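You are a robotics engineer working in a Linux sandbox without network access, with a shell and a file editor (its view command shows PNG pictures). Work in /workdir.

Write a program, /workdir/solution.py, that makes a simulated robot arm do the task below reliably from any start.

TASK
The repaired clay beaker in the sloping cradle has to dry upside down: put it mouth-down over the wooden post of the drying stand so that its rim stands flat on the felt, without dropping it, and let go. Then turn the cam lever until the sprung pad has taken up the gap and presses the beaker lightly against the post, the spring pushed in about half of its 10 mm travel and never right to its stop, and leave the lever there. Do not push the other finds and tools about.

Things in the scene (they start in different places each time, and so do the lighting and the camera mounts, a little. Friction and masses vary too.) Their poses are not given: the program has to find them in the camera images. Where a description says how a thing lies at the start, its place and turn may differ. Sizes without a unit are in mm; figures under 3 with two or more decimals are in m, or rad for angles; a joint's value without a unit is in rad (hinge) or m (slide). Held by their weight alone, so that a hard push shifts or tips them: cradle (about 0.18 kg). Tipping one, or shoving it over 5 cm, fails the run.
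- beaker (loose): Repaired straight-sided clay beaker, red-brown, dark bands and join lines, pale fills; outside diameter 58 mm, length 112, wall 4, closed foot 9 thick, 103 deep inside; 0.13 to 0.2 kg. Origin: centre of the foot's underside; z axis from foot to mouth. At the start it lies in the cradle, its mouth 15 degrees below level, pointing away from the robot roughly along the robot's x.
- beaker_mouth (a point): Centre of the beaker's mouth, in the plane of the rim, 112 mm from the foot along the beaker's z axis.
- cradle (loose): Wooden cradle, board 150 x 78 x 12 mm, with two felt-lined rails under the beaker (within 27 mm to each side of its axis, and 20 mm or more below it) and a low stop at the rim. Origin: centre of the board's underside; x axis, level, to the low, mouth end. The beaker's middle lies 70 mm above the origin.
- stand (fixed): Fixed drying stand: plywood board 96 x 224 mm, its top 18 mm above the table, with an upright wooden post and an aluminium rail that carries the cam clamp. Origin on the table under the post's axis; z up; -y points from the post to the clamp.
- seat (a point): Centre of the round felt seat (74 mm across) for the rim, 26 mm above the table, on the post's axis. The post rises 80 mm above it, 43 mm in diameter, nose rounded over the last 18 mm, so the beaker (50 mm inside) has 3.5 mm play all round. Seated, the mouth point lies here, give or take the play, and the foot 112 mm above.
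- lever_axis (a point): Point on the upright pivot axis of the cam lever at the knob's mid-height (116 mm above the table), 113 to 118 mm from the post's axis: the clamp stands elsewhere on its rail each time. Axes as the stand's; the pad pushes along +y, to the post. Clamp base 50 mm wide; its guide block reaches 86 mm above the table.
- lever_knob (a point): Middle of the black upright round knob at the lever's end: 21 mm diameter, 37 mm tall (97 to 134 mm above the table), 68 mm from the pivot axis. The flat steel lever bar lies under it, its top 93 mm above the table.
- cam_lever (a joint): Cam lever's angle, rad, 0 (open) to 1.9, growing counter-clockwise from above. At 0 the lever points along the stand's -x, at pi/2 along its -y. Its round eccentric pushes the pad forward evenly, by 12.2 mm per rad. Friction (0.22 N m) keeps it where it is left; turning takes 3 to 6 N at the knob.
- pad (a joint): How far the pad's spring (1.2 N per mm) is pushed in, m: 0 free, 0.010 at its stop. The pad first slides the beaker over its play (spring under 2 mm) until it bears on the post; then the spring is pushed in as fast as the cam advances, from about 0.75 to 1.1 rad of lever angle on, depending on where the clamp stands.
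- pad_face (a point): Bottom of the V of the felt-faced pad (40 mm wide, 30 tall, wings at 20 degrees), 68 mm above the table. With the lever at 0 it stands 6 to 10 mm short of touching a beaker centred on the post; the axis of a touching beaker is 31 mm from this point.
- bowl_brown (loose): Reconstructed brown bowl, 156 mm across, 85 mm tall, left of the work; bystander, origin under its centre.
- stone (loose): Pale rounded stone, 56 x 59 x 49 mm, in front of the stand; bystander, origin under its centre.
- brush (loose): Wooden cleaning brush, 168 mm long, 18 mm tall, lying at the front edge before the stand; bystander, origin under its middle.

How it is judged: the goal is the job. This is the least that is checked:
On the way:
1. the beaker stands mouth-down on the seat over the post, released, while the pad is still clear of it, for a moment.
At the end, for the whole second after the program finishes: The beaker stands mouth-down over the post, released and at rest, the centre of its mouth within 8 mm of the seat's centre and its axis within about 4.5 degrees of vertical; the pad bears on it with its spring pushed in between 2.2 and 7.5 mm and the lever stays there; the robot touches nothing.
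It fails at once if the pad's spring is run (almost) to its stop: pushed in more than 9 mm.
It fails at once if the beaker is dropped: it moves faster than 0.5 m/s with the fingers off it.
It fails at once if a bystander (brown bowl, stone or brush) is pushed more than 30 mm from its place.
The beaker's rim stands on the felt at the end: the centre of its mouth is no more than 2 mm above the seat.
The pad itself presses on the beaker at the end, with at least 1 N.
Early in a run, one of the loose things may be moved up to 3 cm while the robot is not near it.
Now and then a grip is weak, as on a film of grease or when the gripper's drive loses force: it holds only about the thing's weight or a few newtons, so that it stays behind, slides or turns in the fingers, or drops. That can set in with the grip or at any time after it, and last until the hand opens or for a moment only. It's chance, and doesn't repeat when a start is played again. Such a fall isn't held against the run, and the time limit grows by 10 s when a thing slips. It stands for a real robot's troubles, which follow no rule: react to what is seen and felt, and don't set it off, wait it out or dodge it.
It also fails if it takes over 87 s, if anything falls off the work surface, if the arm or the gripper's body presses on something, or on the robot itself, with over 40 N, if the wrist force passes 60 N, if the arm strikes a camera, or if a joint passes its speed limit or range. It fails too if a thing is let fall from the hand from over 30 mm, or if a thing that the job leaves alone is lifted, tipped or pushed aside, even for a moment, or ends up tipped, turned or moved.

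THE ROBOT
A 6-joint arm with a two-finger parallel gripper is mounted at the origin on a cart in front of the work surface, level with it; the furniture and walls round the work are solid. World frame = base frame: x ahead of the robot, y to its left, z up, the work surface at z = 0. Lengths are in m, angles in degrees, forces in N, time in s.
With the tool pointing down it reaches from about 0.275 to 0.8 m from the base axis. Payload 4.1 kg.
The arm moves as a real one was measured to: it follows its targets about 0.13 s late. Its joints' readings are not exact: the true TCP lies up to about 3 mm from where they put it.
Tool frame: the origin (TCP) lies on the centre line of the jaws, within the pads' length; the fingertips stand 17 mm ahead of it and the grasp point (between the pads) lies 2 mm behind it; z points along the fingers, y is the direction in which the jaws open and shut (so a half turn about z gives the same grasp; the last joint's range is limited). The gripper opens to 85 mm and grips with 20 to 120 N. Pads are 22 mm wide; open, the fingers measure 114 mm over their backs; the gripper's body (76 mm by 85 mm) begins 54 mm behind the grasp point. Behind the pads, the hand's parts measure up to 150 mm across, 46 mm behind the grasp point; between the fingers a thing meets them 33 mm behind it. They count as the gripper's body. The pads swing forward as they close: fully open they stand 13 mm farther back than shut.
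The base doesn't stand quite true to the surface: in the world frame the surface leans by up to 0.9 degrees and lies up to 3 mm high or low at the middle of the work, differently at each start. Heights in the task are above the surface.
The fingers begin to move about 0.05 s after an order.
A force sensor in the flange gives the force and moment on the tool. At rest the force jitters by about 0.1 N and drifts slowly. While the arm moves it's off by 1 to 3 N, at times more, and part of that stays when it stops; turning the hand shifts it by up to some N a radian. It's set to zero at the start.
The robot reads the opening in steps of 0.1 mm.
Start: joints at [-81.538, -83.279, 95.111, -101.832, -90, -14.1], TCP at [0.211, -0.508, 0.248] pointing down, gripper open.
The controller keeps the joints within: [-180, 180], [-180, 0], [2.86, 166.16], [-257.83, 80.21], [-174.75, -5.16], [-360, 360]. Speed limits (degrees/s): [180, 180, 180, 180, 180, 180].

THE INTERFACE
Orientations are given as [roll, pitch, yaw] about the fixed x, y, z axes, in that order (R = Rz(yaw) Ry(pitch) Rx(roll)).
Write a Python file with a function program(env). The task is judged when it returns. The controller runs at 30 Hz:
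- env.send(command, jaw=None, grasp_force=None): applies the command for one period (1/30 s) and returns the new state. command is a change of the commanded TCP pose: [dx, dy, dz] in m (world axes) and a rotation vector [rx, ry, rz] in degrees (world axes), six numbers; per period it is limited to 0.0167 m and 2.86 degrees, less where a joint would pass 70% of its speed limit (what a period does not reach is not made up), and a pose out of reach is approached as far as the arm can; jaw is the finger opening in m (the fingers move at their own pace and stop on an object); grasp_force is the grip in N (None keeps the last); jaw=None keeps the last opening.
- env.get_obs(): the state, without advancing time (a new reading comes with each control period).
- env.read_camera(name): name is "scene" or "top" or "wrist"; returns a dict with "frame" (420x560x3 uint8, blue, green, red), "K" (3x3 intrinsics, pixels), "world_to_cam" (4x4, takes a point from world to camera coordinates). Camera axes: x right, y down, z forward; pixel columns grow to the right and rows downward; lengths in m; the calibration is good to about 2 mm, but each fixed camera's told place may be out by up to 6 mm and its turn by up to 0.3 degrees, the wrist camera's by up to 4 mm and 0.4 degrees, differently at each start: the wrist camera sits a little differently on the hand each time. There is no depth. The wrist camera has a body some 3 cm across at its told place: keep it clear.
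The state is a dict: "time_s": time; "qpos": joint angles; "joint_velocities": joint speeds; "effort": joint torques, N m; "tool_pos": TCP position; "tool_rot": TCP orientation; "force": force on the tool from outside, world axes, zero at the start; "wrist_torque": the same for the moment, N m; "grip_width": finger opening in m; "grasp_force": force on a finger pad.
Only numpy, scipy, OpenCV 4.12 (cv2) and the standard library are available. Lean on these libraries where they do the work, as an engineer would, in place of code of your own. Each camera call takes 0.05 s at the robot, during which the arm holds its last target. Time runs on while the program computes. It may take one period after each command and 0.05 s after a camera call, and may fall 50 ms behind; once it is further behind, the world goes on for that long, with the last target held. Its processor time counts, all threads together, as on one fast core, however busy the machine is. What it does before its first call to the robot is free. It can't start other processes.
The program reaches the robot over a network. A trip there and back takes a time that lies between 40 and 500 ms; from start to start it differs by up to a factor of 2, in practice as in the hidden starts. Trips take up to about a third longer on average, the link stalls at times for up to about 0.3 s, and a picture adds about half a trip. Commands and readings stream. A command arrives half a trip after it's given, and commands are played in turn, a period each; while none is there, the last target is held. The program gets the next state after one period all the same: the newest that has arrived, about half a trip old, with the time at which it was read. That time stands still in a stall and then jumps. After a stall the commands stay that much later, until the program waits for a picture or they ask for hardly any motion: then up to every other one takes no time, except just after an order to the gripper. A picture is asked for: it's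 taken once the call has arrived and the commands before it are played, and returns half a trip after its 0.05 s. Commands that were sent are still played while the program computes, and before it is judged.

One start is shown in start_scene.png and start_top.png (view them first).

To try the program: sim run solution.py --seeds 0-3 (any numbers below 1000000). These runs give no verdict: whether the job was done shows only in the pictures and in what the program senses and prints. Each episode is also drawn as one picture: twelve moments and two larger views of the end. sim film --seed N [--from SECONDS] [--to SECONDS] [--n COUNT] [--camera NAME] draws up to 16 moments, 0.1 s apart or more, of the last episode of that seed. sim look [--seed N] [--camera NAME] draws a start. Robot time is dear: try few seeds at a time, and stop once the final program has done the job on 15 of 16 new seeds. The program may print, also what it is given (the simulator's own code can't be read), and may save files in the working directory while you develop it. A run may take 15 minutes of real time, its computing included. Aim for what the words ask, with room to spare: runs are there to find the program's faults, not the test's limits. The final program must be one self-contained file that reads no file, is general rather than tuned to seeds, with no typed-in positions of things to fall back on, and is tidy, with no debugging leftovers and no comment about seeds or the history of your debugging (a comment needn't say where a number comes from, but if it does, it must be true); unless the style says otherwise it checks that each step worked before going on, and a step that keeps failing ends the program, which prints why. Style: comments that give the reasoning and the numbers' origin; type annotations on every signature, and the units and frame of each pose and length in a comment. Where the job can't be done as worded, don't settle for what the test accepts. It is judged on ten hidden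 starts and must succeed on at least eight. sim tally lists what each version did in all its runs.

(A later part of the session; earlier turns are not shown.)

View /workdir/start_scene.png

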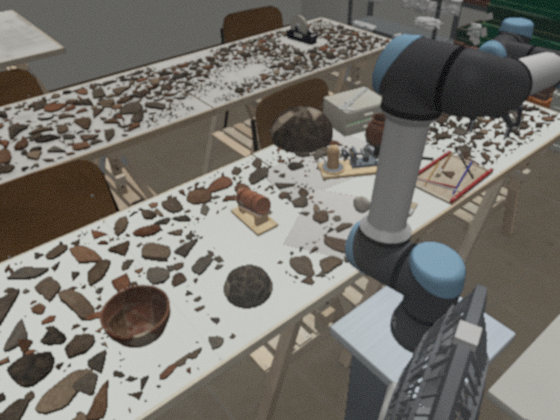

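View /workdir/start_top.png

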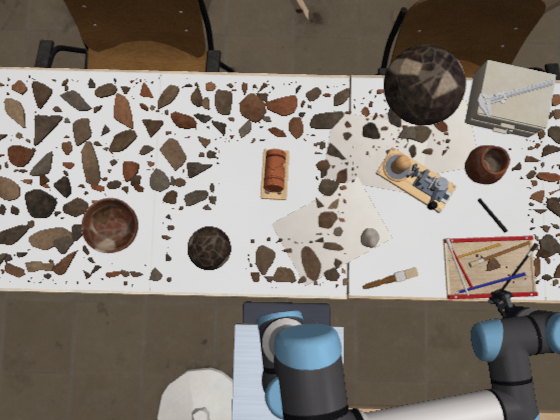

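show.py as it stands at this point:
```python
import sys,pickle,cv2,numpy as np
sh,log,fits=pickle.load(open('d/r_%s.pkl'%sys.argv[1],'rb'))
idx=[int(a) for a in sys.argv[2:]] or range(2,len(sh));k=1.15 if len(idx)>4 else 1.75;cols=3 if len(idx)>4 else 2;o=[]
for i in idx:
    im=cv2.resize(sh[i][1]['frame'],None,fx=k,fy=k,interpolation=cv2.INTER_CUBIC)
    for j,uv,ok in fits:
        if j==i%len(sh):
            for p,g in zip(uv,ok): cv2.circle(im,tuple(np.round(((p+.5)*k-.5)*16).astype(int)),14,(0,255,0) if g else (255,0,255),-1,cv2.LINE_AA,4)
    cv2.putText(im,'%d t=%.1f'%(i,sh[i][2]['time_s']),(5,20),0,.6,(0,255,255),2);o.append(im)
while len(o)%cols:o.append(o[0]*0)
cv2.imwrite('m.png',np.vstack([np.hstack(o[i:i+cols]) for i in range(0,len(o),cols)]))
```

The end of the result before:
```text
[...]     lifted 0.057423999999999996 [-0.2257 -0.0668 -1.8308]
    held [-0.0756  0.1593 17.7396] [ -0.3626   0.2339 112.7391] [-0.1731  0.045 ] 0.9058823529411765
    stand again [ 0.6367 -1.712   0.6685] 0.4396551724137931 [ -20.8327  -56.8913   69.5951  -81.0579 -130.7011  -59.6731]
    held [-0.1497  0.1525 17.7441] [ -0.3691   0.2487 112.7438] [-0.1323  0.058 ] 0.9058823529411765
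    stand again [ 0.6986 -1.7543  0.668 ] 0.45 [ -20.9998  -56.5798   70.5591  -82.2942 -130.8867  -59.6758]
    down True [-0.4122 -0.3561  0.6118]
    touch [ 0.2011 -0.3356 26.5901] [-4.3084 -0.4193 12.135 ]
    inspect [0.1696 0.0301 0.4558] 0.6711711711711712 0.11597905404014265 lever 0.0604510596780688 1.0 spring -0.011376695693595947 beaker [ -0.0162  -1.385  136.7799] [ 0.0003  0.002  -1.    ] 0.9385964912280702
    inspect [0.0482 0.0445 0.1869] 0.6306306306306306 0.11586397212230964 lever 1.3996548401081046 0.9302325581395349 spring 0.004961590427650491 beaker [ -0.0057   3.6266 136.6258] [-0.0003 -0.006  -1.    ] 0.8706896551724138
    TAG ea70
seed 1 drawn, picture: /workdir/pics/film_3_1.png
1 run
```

```bash
cd /workdir; python3 show.py ea70
```

View /workdir/m.png

View /workdir/pics/film_3_1.png

```bash
cd /workdir; cat > lg.py <<'E'
import sys,pickle,numpy as np
sh,log,fits=pickle.load(open('d/r_%s.pkl'%sys.argv[1],'rb'))
np.set_printoptions(precision=2,suppress=True,linewidth=170)
P=sh[0][2]['tool_pos']+np.cumsum([l[1][:3] for l in log],axis=0)
for (s,c,j),p in list(zip(log,P))[::int(sys.argv[4])]:
    if float(sys.argv[2])<s['time_s']<float(sys.argv[3]): print('%.2f'%s['time_s'],s['tool_pos']*1000,(p-s['tool_pos'])*1000,s['force'],s['wrist_torque'],'%.1f %.1f'%(s['grip_width']*1000,s['grasp_force']))
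E
python3 lg.py ea70 17 31 3
```

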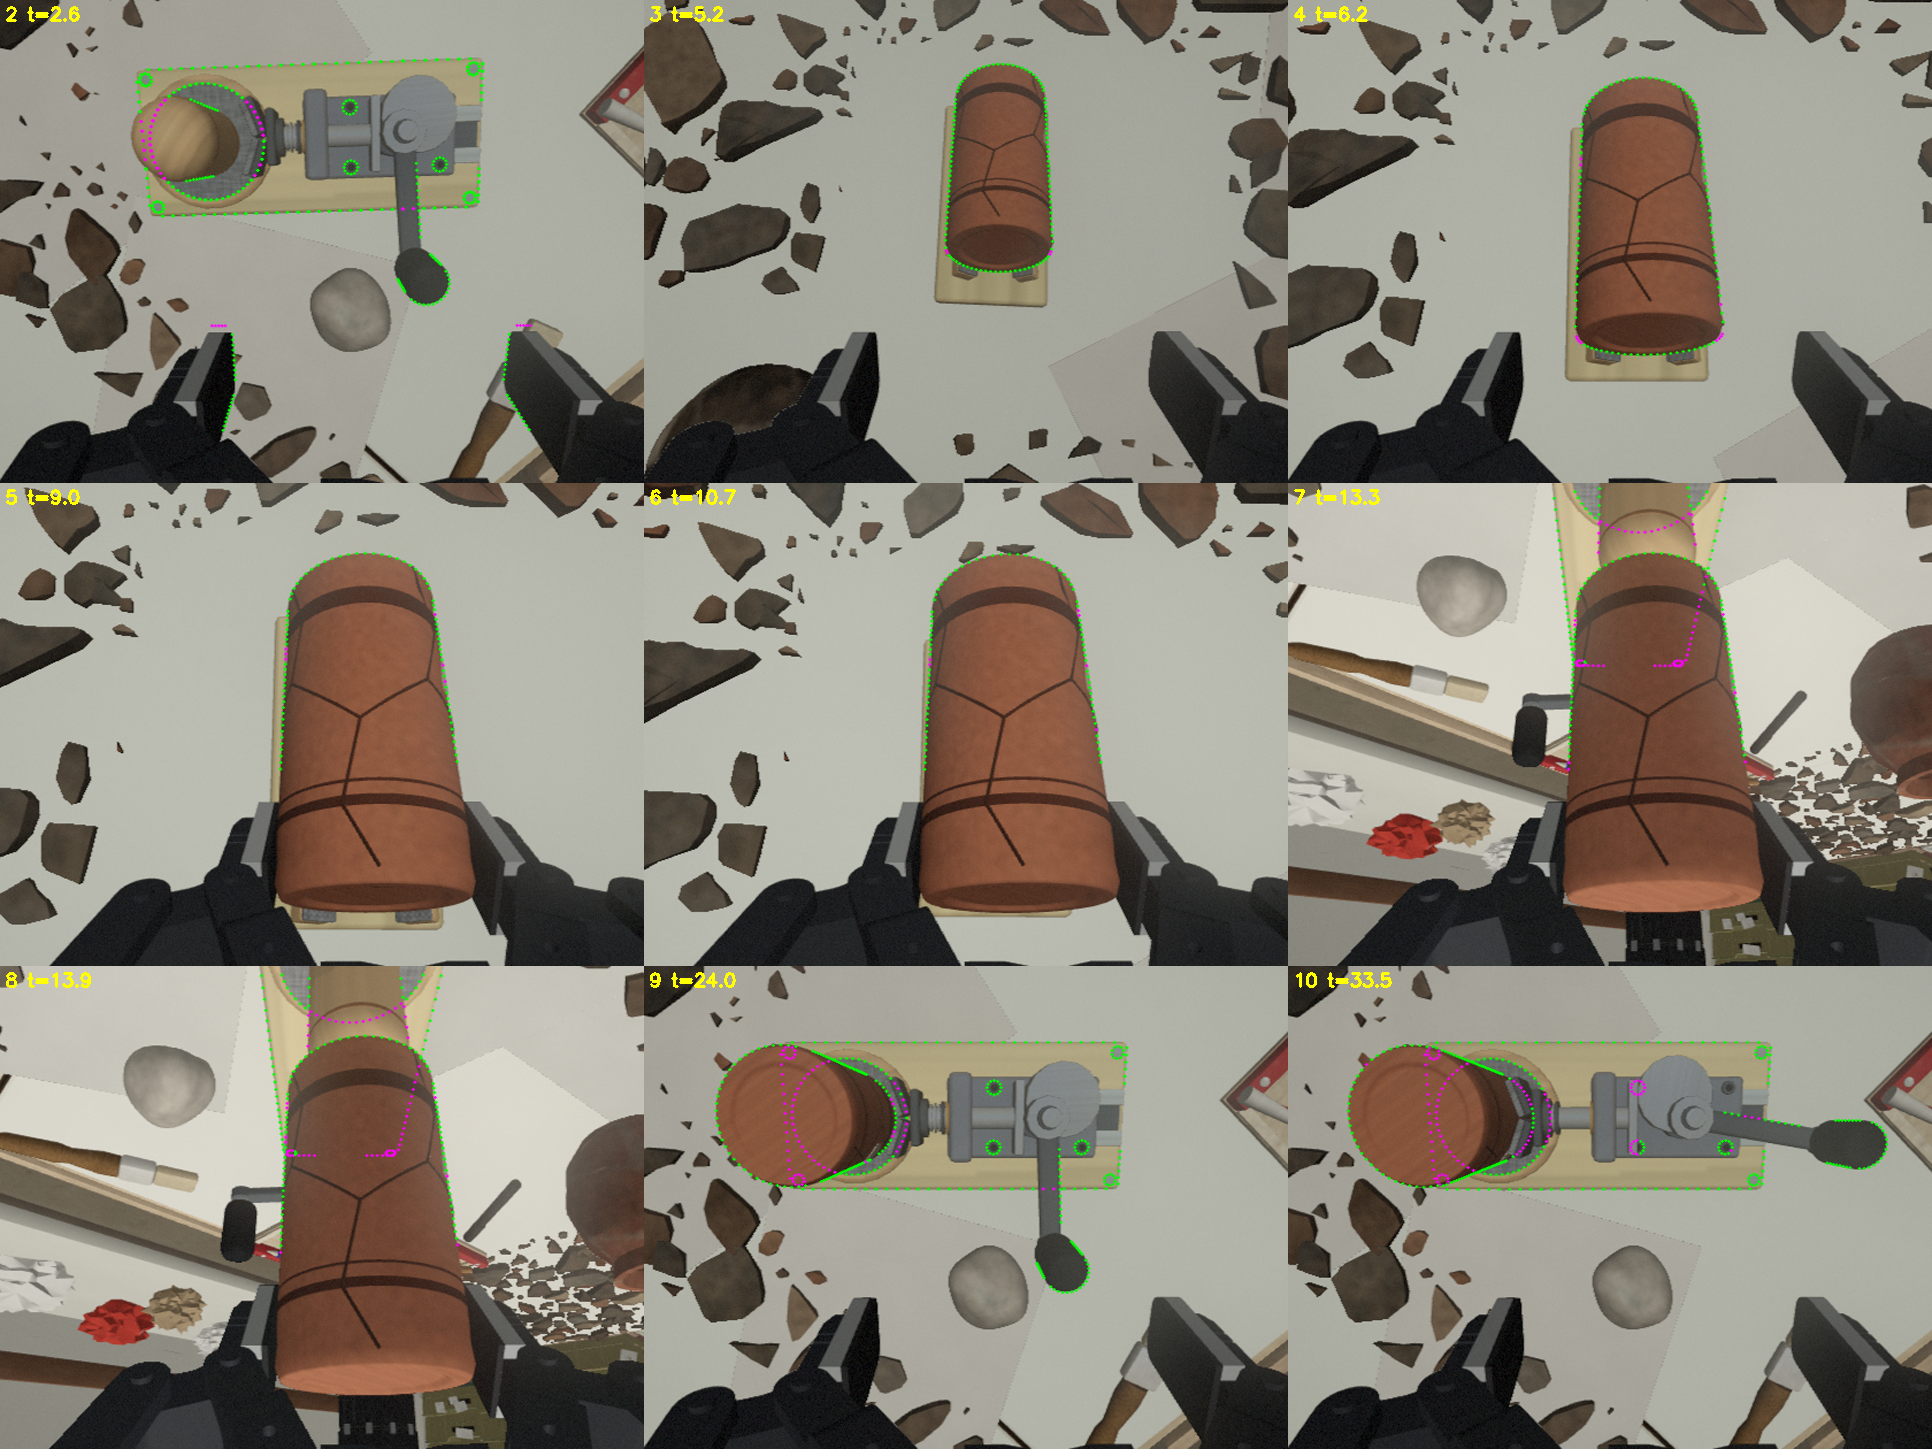

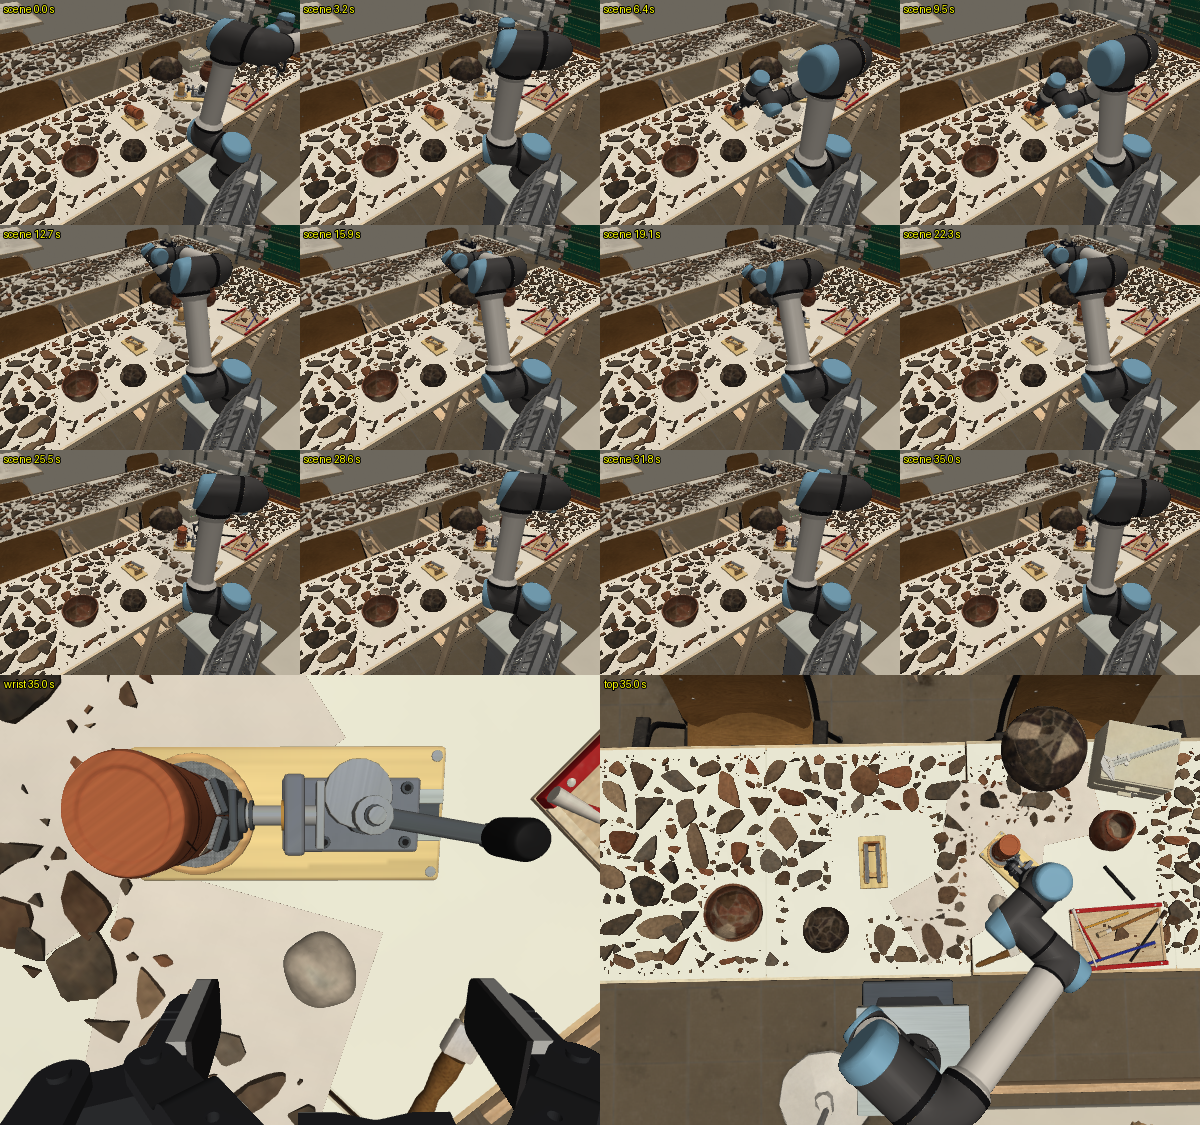

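```text
17.01 [ 580.83 -259.5   161.32] [-0.07 -0.06 -8.09] [ 0.48  7.26 -4.77] [ 1.19 -1.05  0.06] 57.4 43.0
17.10 [ 580.79 -259.49  157.64] [-0.08 -0.07 -8.42] [ 0.16  8.29 -5.35] [ 1.2  -1.04  0.05] 57.4 43.0
17.21 [ 580.73 -259.49  153.32] [-0.07 -0.07 -8.1 ] [-0.09  8.82 -5.68] [ 1.2  -1.04  0.06] 57.4 43.0
17.31 [ 580.67 -259.49  149.32] [-0.07 -0.06 -8.09] [ 1.15  7.29 -6.27] [ 1.2  -1.05  0.06] 57.4 43.0
17.41 [ 580.61 -259.49  145.32] [-0.07 -0.07 -8.1 ] [-0.14  7.07 -5.51] [ 1.19 -1.04  0.04] 57.4 43.0
17.51 [ 580.55 -259.49  141.32] [-0.06 -0.06 -8.06] [ 0.62  7.15 -6.05] [ 1.19 -1.04  0.06] 57.4 43.0
17.60 [ 580.5  -259.49  137.65] [-0.06 -0.07 -7.84] [ 0.58  7.89 -4.49] [ 1.2  -1.06  0.05] 57.4 43.0
17.71 [ 580.44 -259.49  133.41] [-0.03 -0.07 -5.73] [ 0.64  8.77 -5.92] [ 1.2  -1.05  0.05] 57.4 43.0
17.81 [ 580.37 -259.48  130.04] [ 0.03 -0.08 -3.08] [ 0.3   7.79 -4.56] [ 1.22 -1.06  0.05] 57.4 43.0
17.91 [ 580.33 -259.48  127.86] [ 0.07 -0.08 -0.97] [ 0.64  7.73 -5.18] [ 1.21 -1.07  0.06] 57.4 43.0
18.01 [ 580.32 -259.48  126.94] [ 0.08 -0.08 -0.04] [-0.06  7.84 -5.25] [ 1.19 -1.04  0.06] 57.4 43.0
18.10 [ 580.34 -259.48  126.72] [ 0.07 -0.08  0.16] [ 0.4   7.68 -5.1 ] [ 1.19 -1.04  0.06] 57.4 43.0
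18.21 [ 580.34 -259.49  126.69] [ 0.06 -0.07  0.14] [-0.14  7.61 -5.41] [ 1.2  -1.04  0.05] 57.4 43.0
18.31 [ 580.34 -259.49  126.66] [ 0.05 -0.07 -0.03] [ 0.21  7.07 -4.98] [ 1.18 -1.05  0.05] 57.4 43.0
18.40 [ 580.34 -259.5   126.56] [ 0.05 -0.06 -0.27] [ 0.47  7.35 -5.09] [ 1.19 -1.04  0.05] 57.4 43.0
18.51 [ 580.34 -259.49  126.31] [ 0.05 -0.06 -0.41] [-0.39  7.3  -4.92] [ 1.2  -1.03  0.06] 57.4 43.0
18.61 [ 580.33 -259.49  125.96] [ 0.05 -0.06 -0.47] [ 0.25  7.71 -5.28] [ 1.19 -1.04  0.05] 57.4 43.0
18.70 [ 580.33 -259.49  125.61] [ 0.05 -0.07 -0.52] [ 0.6   7.58 -4.85] [ 1.2  -1.06  0.05] 57.4 43.0
18.80 [ 580.32 -259.49  125.21] [ 0.05 -0.07 -0.52] [ 0.68  7.12 -5.48] [ 1.18 -1.05  0.05] 57.4 43.0
18.91 [ 580.31 -259.49  124.78] [ 0.05 -0.07 -0.49] [ 0.75  6.68 -5.3 ] [ 1.18 -1.05  0.05] 57.4 43.0
19.01 [ 580.31 -259.49  124.38] [ 0.05 -0.07 -0.49] [ 0.51  6.58 -4.81] [ 1.18 -1.06  0.04] 57.4 43.0
19.11 [ 580.3  -259.49  123.97] [ 0.05 -0.07 -0.48] [ 0.23  6.39 -5.28] [ 1.18 -1.05  0.05] 57.4 43.0
19.20 [ 580.3  -259.49  123.61] [ 0.05 -0.07 -0.52] [ 0.35  6.86 -4.69] [ 1.18 -1.05  0.05] 57.4 43.0
19.31 [ 580.29 -259.49  123.17] [ 0.05 -0.07 -0.48] [ 1.27  6.8  -5.04] [ 1.18 -1.06  0.05] 57.4 43.0
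19.40 [ 580.29 -259.49  122.81] [ 0.04 -0.07 -0.52] [ 1.38  6.9  -5.37] [ 1.18 -1.06  0.04] 57.4 43.0
19.51 [ 580.28 -259.5   122.38] [ 0.06 -0.06 -0.48] [ 0.97  6.98 -4.99] [ 1.17 -1.05  0.05] 57.4 43.0
19.61 [ 580.27 -259.5   121.97] [ 0.06 -0.06 -0.48] [ 0.4   6.99 -5.05] [ 1.19 -1.06  0.05] 57.4 43.0
19.71 [ 580.26 -259.58  121.78] [ 0.06  0.02 -0.68] [-1.17  7.03 -1.24] [ 0.8  -0.25 -0.11] 57.4 43.2
19.81 [ 580.25 -259.67  121.67] [ 0.06  0.11 -0.98] [-2.06  6.71  1.82] [ 0.5   0.41 -0.23] 57.4 43.3
19.91 [ 580.24 -259.77  121.56] [ 0.07  0.21 -1.  ] [-3.18  7.19  4.68] [ 0.19  1.11 -0.41] 57.4 43.5
20.01 [ 580.25 -259.84  121.5 ] [ 0.06  0.28 -0.94] [-3.68  7.8   6.57] [ 0.02  1.48 -0.48] 57.4 43.6
20.11 [ 580.25 -259.85  121.48] [ 0.07  0.29 -0.92] [-3.77  7.65  6.99] [ 0.01  1.53 -0.52] 57.4 43.6
20.21 [ 580.25 -259.86  121.5 ] [ 0.06  0.3  -0.94] [-3.92  7.47  6.89] [ 0.01  1.55 -0.51] 57.4 43.6
20.31 [ 580.25 -259.85  121.49] [ 0.07  0.29 -0.93] [-3.97  7.65  6.89] [ 0.01  1.55 -0.51] 57.4 43.6
20.40 [ 580.25 -259.85  121.49] [ 0.07  0.29 -0.92] [-4.15  7.19  6.91] [ 0.01  1.56 -0.52] 57.4 43.6
20.50 [ 580.25 -259.85  121.49] [ 0.07  0.29 -0.93] [-3.95  7.67  6.92] [ 0.02  1.55 -0.51] 57.4 43.6
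20.61 [ 580.25 -259.85  121.49] [ 0.07  0.29 -0.93] [-4.11  7.62  6.79] [ 0.01  1.55 -0.5 ] 57.4 43.6
20.71 [ 580.25 -259.85  121.49] [ 0.07  0.29 -0.93] [-3.72  7.58  6.6 ] [ 0.02  1.56 -0.51] 57.4 43.6
20.81 [ 580.25 -259.85  121.49] [ 0.07  0.29 -0.93] [-3.92  7.34  7.11] [ 0.01  1.55 -0.51] 57.4 43.6
20.91 [ 580.25 -259.86  121.49] [ 0.06  0.3  -0.93] [-4.06  7.35  6.86] [ 0.02  1.55 -0.52] 57.4 43.6
21.01 [ 580.32 -259.64  120.95] [-0.01  0.08 -0.39] [ 0.75  7.68 -3.42] [ 0.96 -0.82  0.04] 64.4 0.0
21.11 [ 580.3  -259.57  120.6 ] [ 0.01  0.01 -0.04] [ 0.46  6.57 -3.34] [ 0.92 -0.81  0.05] 78.1 0.0
21.21 [ 580.31 -259.57  120.57] [ 0.    0.01 -0.01] [ 0.71  6.71 -2.97] [ 0.93 -0.81  0.05] 85.0 0.0
21.31 [ 580.3  -259.56  120.57] [0.45 0.46 0.62] [ 0.68  6.56 -3.1 ] [ 0.94 -0.8   0.05] 85.0 0.0
21.40 [ 580.4  -259.39  120.68] [3.51 3.55 4.97] [ 0.49  6.79 -3.46] [ 0.94 -0.8   0.05] 85.0 0.0
21.51 [ 581.71 -258.    122.58] [ 9.87 10.07 14.17] [-0.52  7.   -5.3 ] [ 0.93 -0.79  0.05] 85.0 0.0
21.61 [ 586.3  -253.29  129.1 ] [14.89 15.27 24.79] [-1.79  6.07 -4.29] [ 0.94 -0.8   0.05] 85.0 0.0
21.71 [ 594.49 -245.07  141.78] [13.11 13.71 32.91] [-0.24  7.6  -3.02] [ 0.99 -0.84  0.06] 85.0 0.0
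21.81 [ 602.82 -236.61  159.62] [ 5.74  7.05 35.09] [ 0.52  8.25 -2.57] [ 1.   -0.86  0.06] 85.0 0.0
21.91 [ 607.49 -231.5   179.81] [-2.81  0.59 27.45] [-0.51  7.05 -3.98] [ 0.98 -0.83  0.05] 85.0 0.0
22.01 [ 607.17 -230.35  197.16] [-9.56 -3.24 13.71] [ 1.49  8.6  -3.97] [ 0.92 -0.8   0.06] 85.0 0.0
22.11 [ 602.56 -231.75  206.99] [-13.42  -5.05   3.33] [ 2.2   8.68 -3.36] [ 0.85 -0.79  0.06] 85.0 0.0
22.21 [ 595.21 -234.5   209.87] [-14.65  -5.56  -0.52] [ 2.61  7.59 -2.99] [ 0.79 -0.8   0.07] 85.0 0.0
22.31 [ 586.82 -237.73  209.77] [-14.86  -5.58  -1.39] [ 3.19  6.51 -4.05] [ 0.72 -0.79  0.08] 85.0 0.0
22.40 [ 578.97 -240.74  209.06] [-15.6   -5.84  -1.65] [ 1.43  7.13 -3.09] [ 0.65 -0.76  0.08] 85.0 0.0
22.51 [ 569.66 -244.28  208.06] [-14.88  -5.55  -1.61] [ 2.15  4.59 -1.61] [ 0.57 -0.75  0.09] 85.0 0.0
22.60 [ 561.79 -247.27  207.19] [-15.61  -5.82  -1.71] [ 2.95  7.15 -1.7 ] [ 0.51 -0.69  0.09] 85.0 0.0
22.71 [ 552.49 -250.8   206.15] [-14.9   -5.54  -1.64] [ 2.34  4.36 -2.11] [ 0.42 -0.64  0.1 ] 85.0 0.0
22.81 [ 543.9  -254.07  205.18] [-14.9   -5.54  -1.64] [ 3.26  5.26 -1.47] [ 0.37 -0.6   0.08] 85.0 0.0
22.91 [ 535.31 -257.33  204.22] [-14.91  -5.53  -1.65] [ 3.92  5.04 -1.58] [ 0.31 -0.53  0.09] 85.0 0.0
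23.01 [ 526.74 -260.58  203.25] [-14.92  -5.54  -1.64] [ 4.07  4.74 -0.06] [ 0.26 -0.45  0.09] 85.0 0.0
23.11 [ 518.15 -263.85  202.3 ] [-14.93  -5.53  -1.66] [ 1.72  3.83 -3.03] [ 0.2  -0.38  0.07] 85.0 0.0
23.21 [ 509.57 -267.12  201.32] [-14.94  -5.52  -1.65] [ 4.25  3.02 -0.63] [ 0.17 -0.29  0.06] 85.0 0.0
23.31 [ 500.99 -270.38  200.36] [-14.86  -5.48  -1.65] [2.62 2.61 0.12] [ 0.13 -0.2   0.07] 85.0 0.0
23.41 [ 492.43 -273.63  199.4 ] [-13.55  -4.98  -1.5 ] [1.91 2.93 1.01] [ 0.12 -0.12  0.08] 85.0 0.0
23.51 [ 484.32 -276.68  198.49] [-9.74 -3.55 -1.08] [ 2.63  1.36 -0.81] [0.1  0.02 0.04] 85.0 0.0
23.60 [ 478.42 -278.84  197.86] [-5.19 -1.9  -0.6 ] [0.85 1.38 0.71] [0.1  0.12 0.03] 85.0 0.0
23.71 [ 474.52 -280.26  197.45] [-1.38 -0.53 -0.2 ] [1.56 1.69 0.06] [0.1  0.13 0.04] 85.0 0.0
23.81 [ 473.41 -280.73  197.4 ] [-0.27 -0.05 -0.16] [1.62 1.16 0.44] [0.1  0.11 0.05] 85.0 0.0
23.91 [ 473.16 -280.78  197.3 ] [-0.03 -0.   -0.05] [1.76 1.81 0.17] [0.12 0.08 0.04] 85.0 0.0
24.27 [ 473.13 -280.79  197.25] [-0.01 -0.01 -0.02] [1.6  1.64 0.01] [0.12 0.08 0.04] 84.5 0.0
24.36 [ 473.12 -280.79  197.24] [-0.58 -0.45 -0.69] [ 1.87  1.77 -0.1 ] [0.12 0.09 0.04] 72.8 0.0
24.47 [ 472.87 -280.96  196.97] [-2.91 -2.29 -3.44] [1.61 1.8  0.29] [0.14 0.07 0.03] 57.4 0.0
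24.57 [ 471.5  -282.06  195.37] [-6.71 -5.23 -7.93] [1.22 2.18 0.71] [0.14 0.05 0.04] 50.0 0.0
24.67 [ 467.93 -284.85  191.15] [ -9.67  -7.52 -11.66] [1.4  3.23 0.55] [0.13 0.03 0.04] 50.0 0.0
24.77 [ 462.36 -289.23  184.49] [ -9.62  -7.41 -13.98] [ 3.35  1.57 -0.52] [0.08 0.03 0.03] 50.0 0.0
24.87 [ 456.48 -293.89  176.33] [ -6.81  -5.07 -16.17] [1.29 1.89 0.71] [0.01 0.03 0.04] 50.0 0.0
24.97 [ 452.01 -297.35  166.83] [ -3.29  -2.24 -18.22] [ 1.53  0.94 -0.92] [-0.01  0.01  0.03] 50.0 0.0
25.07 [ 449.73 -299.12  156.11] [ -1.21  -0.52 -19.33] [1.96 1.36 0.96] [-0.02 -0.01  0.04] 50.0 0.0
25.17 [ 448.88 -299.6   144.52] [ -0.49  -0.04 -17.79] [2.1  1.69 1.55] [-0.02 -0.03  0.04] 50.0 0.0
25.27 [ 448.53 -299.66  133.44] [ -0.22   0.   -12.63] [2.1  1.51 0.49] [ 0.   -0.03  0.03] 50.0 0.0
25.37 [ 448.32 -299.61  125.1 ] [-0.04 -0.05 -6.11] [ 1.4   1.81 -0.64] [ 0.02 -0.02  0.04] 50.0 0.0
25.47 [ 448.26 -299.61  120.66] [ 0.03 -0.04 -1.81] [1.28 1.77 0.1 ] [ 0.02 -0.02  0.04] 50.0 0.0
25.57 [ 448.25 -299.61  119.2 ] [ 0.04 -0.04 -0.34] [ 1.56  1.94 -0.11] [ 0.01 -0.03  0.03] 46.5 0.0
25.67 [ 448.27 -299.65  118.92] [ 0.02 -0.01 -0.06] [2.04 1.89 0.14] [ 0.01 -0.04  0.04] 31.8 0.0
25.76 [ 448.28 -299.65  118.87] [ 0.01 -0.   -0.02] [1.87 1.72 0.33] [ 0.01 -0.04  0.04] 25.0 0.0
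25.87 [ 448.28 -299.65  118.85] [-0.07 -0.1   0.  ] [ 1.69  2.37 -0.06] [ 0.01 -0.03  0.05] 25.0 0.0
25.97 [ 448.25 -299.69  118.86] [-0.58 -0.77  0.01] [2.29 2.19 0.35] [ 0.01 -0.04  0.06] 25.0 0.0
26.07 [ 447.99 -300.04  118.86] [-1.62 -2.19  0.02] [2.5  1.45 0.23] [ 0.03 -0.05  0.04] 25.0 0.0
26.17 [ 447.15 -301.18  118.88] [-2.63 -3.67  0.03] [ 1.64  2.95 -0.09] [ 0.03 -0.04  0.04] 25.0 0.0
26.27 [ 445.86 -302.98  118.89] [-3.25 -4.79  0.05] [5.19 3.98 0.13] [ 0.7  -0.65  0.03] 25.0 1.8
26.36 [ 444.2  -305.36  118.9 ] [-3.33 -5.44  0.06] [ 3.72  5.93 -0.12] [ 0.84 -0.52  0.05] 25.0 1.8
26.47 [ 442.22 -308.48  118.93] [-2.94 -5.43  0.06] [ 3.06  7.23 -0.61] [ 0.96 -0.38  0.05] 25.0 1.9
26.57 [ 440.51 -311.5   118.94] [-2.66 -5.59  0.07] [2.9  7.51 0.33] [ 1.03 -0.26  0.06] 25.0 1.9
26.67 [ 438.95 -314.63  118.97] [-2.36 -5.73  0.06] [2.28 7.27 1.38] [ 1.1  -0.14  0.07] 25.0 2.0
26.76 [ 437.66 -317.56  118.98] [-2.16 -6.11  0.06] [1.86 7.39 2.33] [ 1.16 -0.02  0.07] 25.0 2.0
26.80 [ 437.11 -318.91  118.98] [-2.53 -8.13  0.08] [0.97 6.99 2.66] [1.17 0.03 0.08] 25.0 2.0
26.96 [ 435.5  -323.48  119.01] [-1.67 -6.98  0.07] [0.3  8.15 2.49] [1.12 0.23 0.08] 25.0 1.9
27.07 [ 435.11 -324.84  119.02] [-1.85 -9.07  0.06] [1.28 8.5  2.73] [1.16 0.14 0.09] 25.0 1.9
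27.17 [ 434.44 -327.44  119.02] [-1.56 -9.94  0.08] [0.28 8.54 2.73] [1.22 0.31 0.08] 25.0 2.0
27.26 [ 433.78 -330.43  119.03] [ -1.11 -10.44   0.07] [-0.4   8.45  3.3 ] [1.26 0.49 0.09] 25.0 2.1
27.37 [ 433.15 -334.15  119.03] [ -0.52 -10.22   0.07] [-1.37  8.93  3.28] [1.28 0.68 0.11] 25.0 2.2
27.47 [ 432.76 -337.63  119.05] [  0.02 -10.22   0.05] [-1.71  8.7   2.27] [1.28 0.78 0.09] 25.0 2.2
27.57 [ 432.55 -341.14  119.06] [  0.56 -10.19   0.03] [-2.12  9.68  3.5 ] [1.27 0.89 0.13] 25.0 2.2
27.67 [ 432.51 -344.65  119.06] [  1.1  -10.14   0.04] [-1.51  8.72  4.3 ] [1.21 0.99 0.13] 25.0 2.3
27.77 [ 432.67 -348.17  119.06] [  1.63 -10.05   0.02] [-3.05  9.36  3.29] [1.16 1.07 0.12] 25.0 2.3
27.87 [ 433.   -351.67  119.07] [ 2.16 -9.93  0.  ] [-3.76  9.59  2.91] [1.12 1.14 0.13] 25.0 2.3
27.97 [ 433.51 -355.15  119.07] [ 2.68 -9.79 -0.  ] [-3.41  9.67  3.8 ] [1.05 1.2  0.14] 25.0 2.3
28.07 [ 434.2  -358.6   119.07] [ 3.2  -9.62 -0.02] [-2.92  8.92  3.55] [0.98 1.26 0.13] 25.0 2.3
28.17 [ 435.07 -362.01  119.08] [ 3.69 -9.43 -0.04] [-3.63  9.78  3.19] [0.91 1.3  0.14] 25.0 2.3
28.26 [ 436.02 -365.09  119.07] [ 4.28 -9.49 -0.05] [-4.75  8.51  4.03] [0.87 1.34 0.14] 25.0 2.3
28.35 [ 437.11 -368.13  119.07] [ 4.88 -9.51 -0.07] [-3.27  8.6   3.68] [0.83 1.38 0.13] 25.0 2.3
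28.47 [ 438.71 -371.89  119.06] [ 5.13 -8.71 -0.08] [-3.34  8.91  4.34] [0.78 1.42 0.14] 25.0 2.4
28.57 [ 440.26 -375.03  119.04] [ 5.37 -8.2  -0.09] [-5.17  8.3   3.59] [0.74 1.48 0.13] 25.0 2.5
28.67 [ 441.96 -378.09  119.04] [ 4.92 -6.89 -0.1 ] [-5.37  8.38  3.33] [0.7  1.5  0.13] 25.0 2.5
28.77 [ 443.76 -381.    119.02] [ 3.63 -4.69 -0.08] [-4.45  9.25  5.17] [0.66 1.5  0.15] 25.0 2.6
28.86 [ 445.29 -383.24  119.02] [ 2.17 -2.54 -0.08] [-5.27  9.55  4.6 ] [0.64 1.41 0.15] 25.0 2.5
28.97 [ 446.51 -384.94  118.99] [ 0.95 -0.85 -0.06] [-4.56  8.86  3.52] [0.63 1.3  0.14] 25.0 2.4
29.07 [ 447.01 -385.58  119.01] [ 0.45 -0.2  -0.07] [-3.9   9.92  3.69] [0.65 1.24 0.14] 25.0 2.4
29.17 [ 447.12 -385.72  119.  ] [ 0.34 -0.07 -0.06] [-4.07 10.13  3.63] [0.65 1.25 0.15] 25.0 2.4
29.27 [ 447.15 -385.75  119.  ] [ 0.31 -0.03 -0.07] [-4.3   9.57  3.49] [0.65 1.25 0.14] 25.0 2.4
29.37 [ 447.16 -385.76  119.  ] [ 0.3  -0.03 -0.07] [-4.53 10.22  3.34] [0.65 1.24 0.13] 25.0 2.4
29.47 [ 447.16 -385.76  119.  ] [ 0.3  -0.02 -0.07] [-4.33  9.81  3.22] [0.65 1.24 0.14] 25.0 2.4
29.57 [ 447.16 -385.76  119.  ] [ 0.3  -0.03 -0.07] [-4.26  9.68  3.45] [0.65 1.24 0.13] 25.0 2.4
29.67 [ 447.16 -385.76  119.  ] [ 0.3  -0.02 -0.07] [-4.19 10.06  3.41] [0.66 1.25 0.14] 25.0 2.4
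29.76 [ 447.16 -385.76  119.01] [ 0.3  -0.03 -0.08] [-4.29  9.71  3.05] [0.65 1.25 0.14] 25.0 2.4
29.87 [ 447.16 -385.76  119.  ] [ 0.3  -0.02 -0.07] [-4.42  9.84  3.58] [0.64 1.25 0.13] 25.0 2.4
29.97 [ 447.16 -385.76  119.  ] [-0.13  0.53 -0.06] [-4.27  9.92  3.64] [0.65 1.25 0.14] 25.0 2.4
30.07 [ 447.1  -385.7   119.02] [-0.87  1.49 -0.07] [-3.2   8.19  2.29] [0.26 0.86 0.14] 25.0 1.4
30.17 [ 446.71 -384.88  118.96] [-0.48  0.67 -0.01] [ 0.25  7.2  -0.54] [ 0.04 -0.02  0.11] 25.0 0.0
30.27 [ 446.34 -384.35  118.96] [-0.11  0.15 -0.01] [ 0.84  7.42 -0.35] [ 0.05 -0.01  0.11] 35.8 0.0
30.37 [ 446.25 -384.24  118.96] [-0.02  0.04 -0.01] [ 0.59  7.15 -0.15] [ 0.05 -0.02  0.11] 49.4 0.0
30.47 [ 446.23 -384.22  118.96] [0.   0.01 0.15] [ 0.88  7.54 -0.38] [ 0.05 -0.03  0.11] 50.0 0.0
30.57 [ 446.22 -384.2   118.98] [ 0.04 -0.    2.37] [ 0.63  7.29 -0.51] [ 0.03 -0.01  0.11] 50.0 0.0
30.67 [ 446.2  -384.16  119.65] [ 0.15 -0.04  8.53] [ 0.37  7.71 -0.64] [ 0.03 -0.03  0.11] 50.0 0.0
30.77 [ 446.23 -384.1   123.03] [ 0.27 -0.09 15.95] [-1.25  7.03 -1.45] [ 0.04 -0.02  0.1 ] 50.0 0.0
30.87 [ 446.33 -384.12  130.61] [ 0.32 -0.06 20.34] [-0.7   5.28 -0.82] [ 0.03 -0.02  0.09] 50.0 0.0
30.97 [ 446.52 -384.2   141.28] [ 0.3   0.02 21.5 ] [ 1.33  5.84 -1.81] [ 0.03 -0.01  0.1 ] 50.0 0.0
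```

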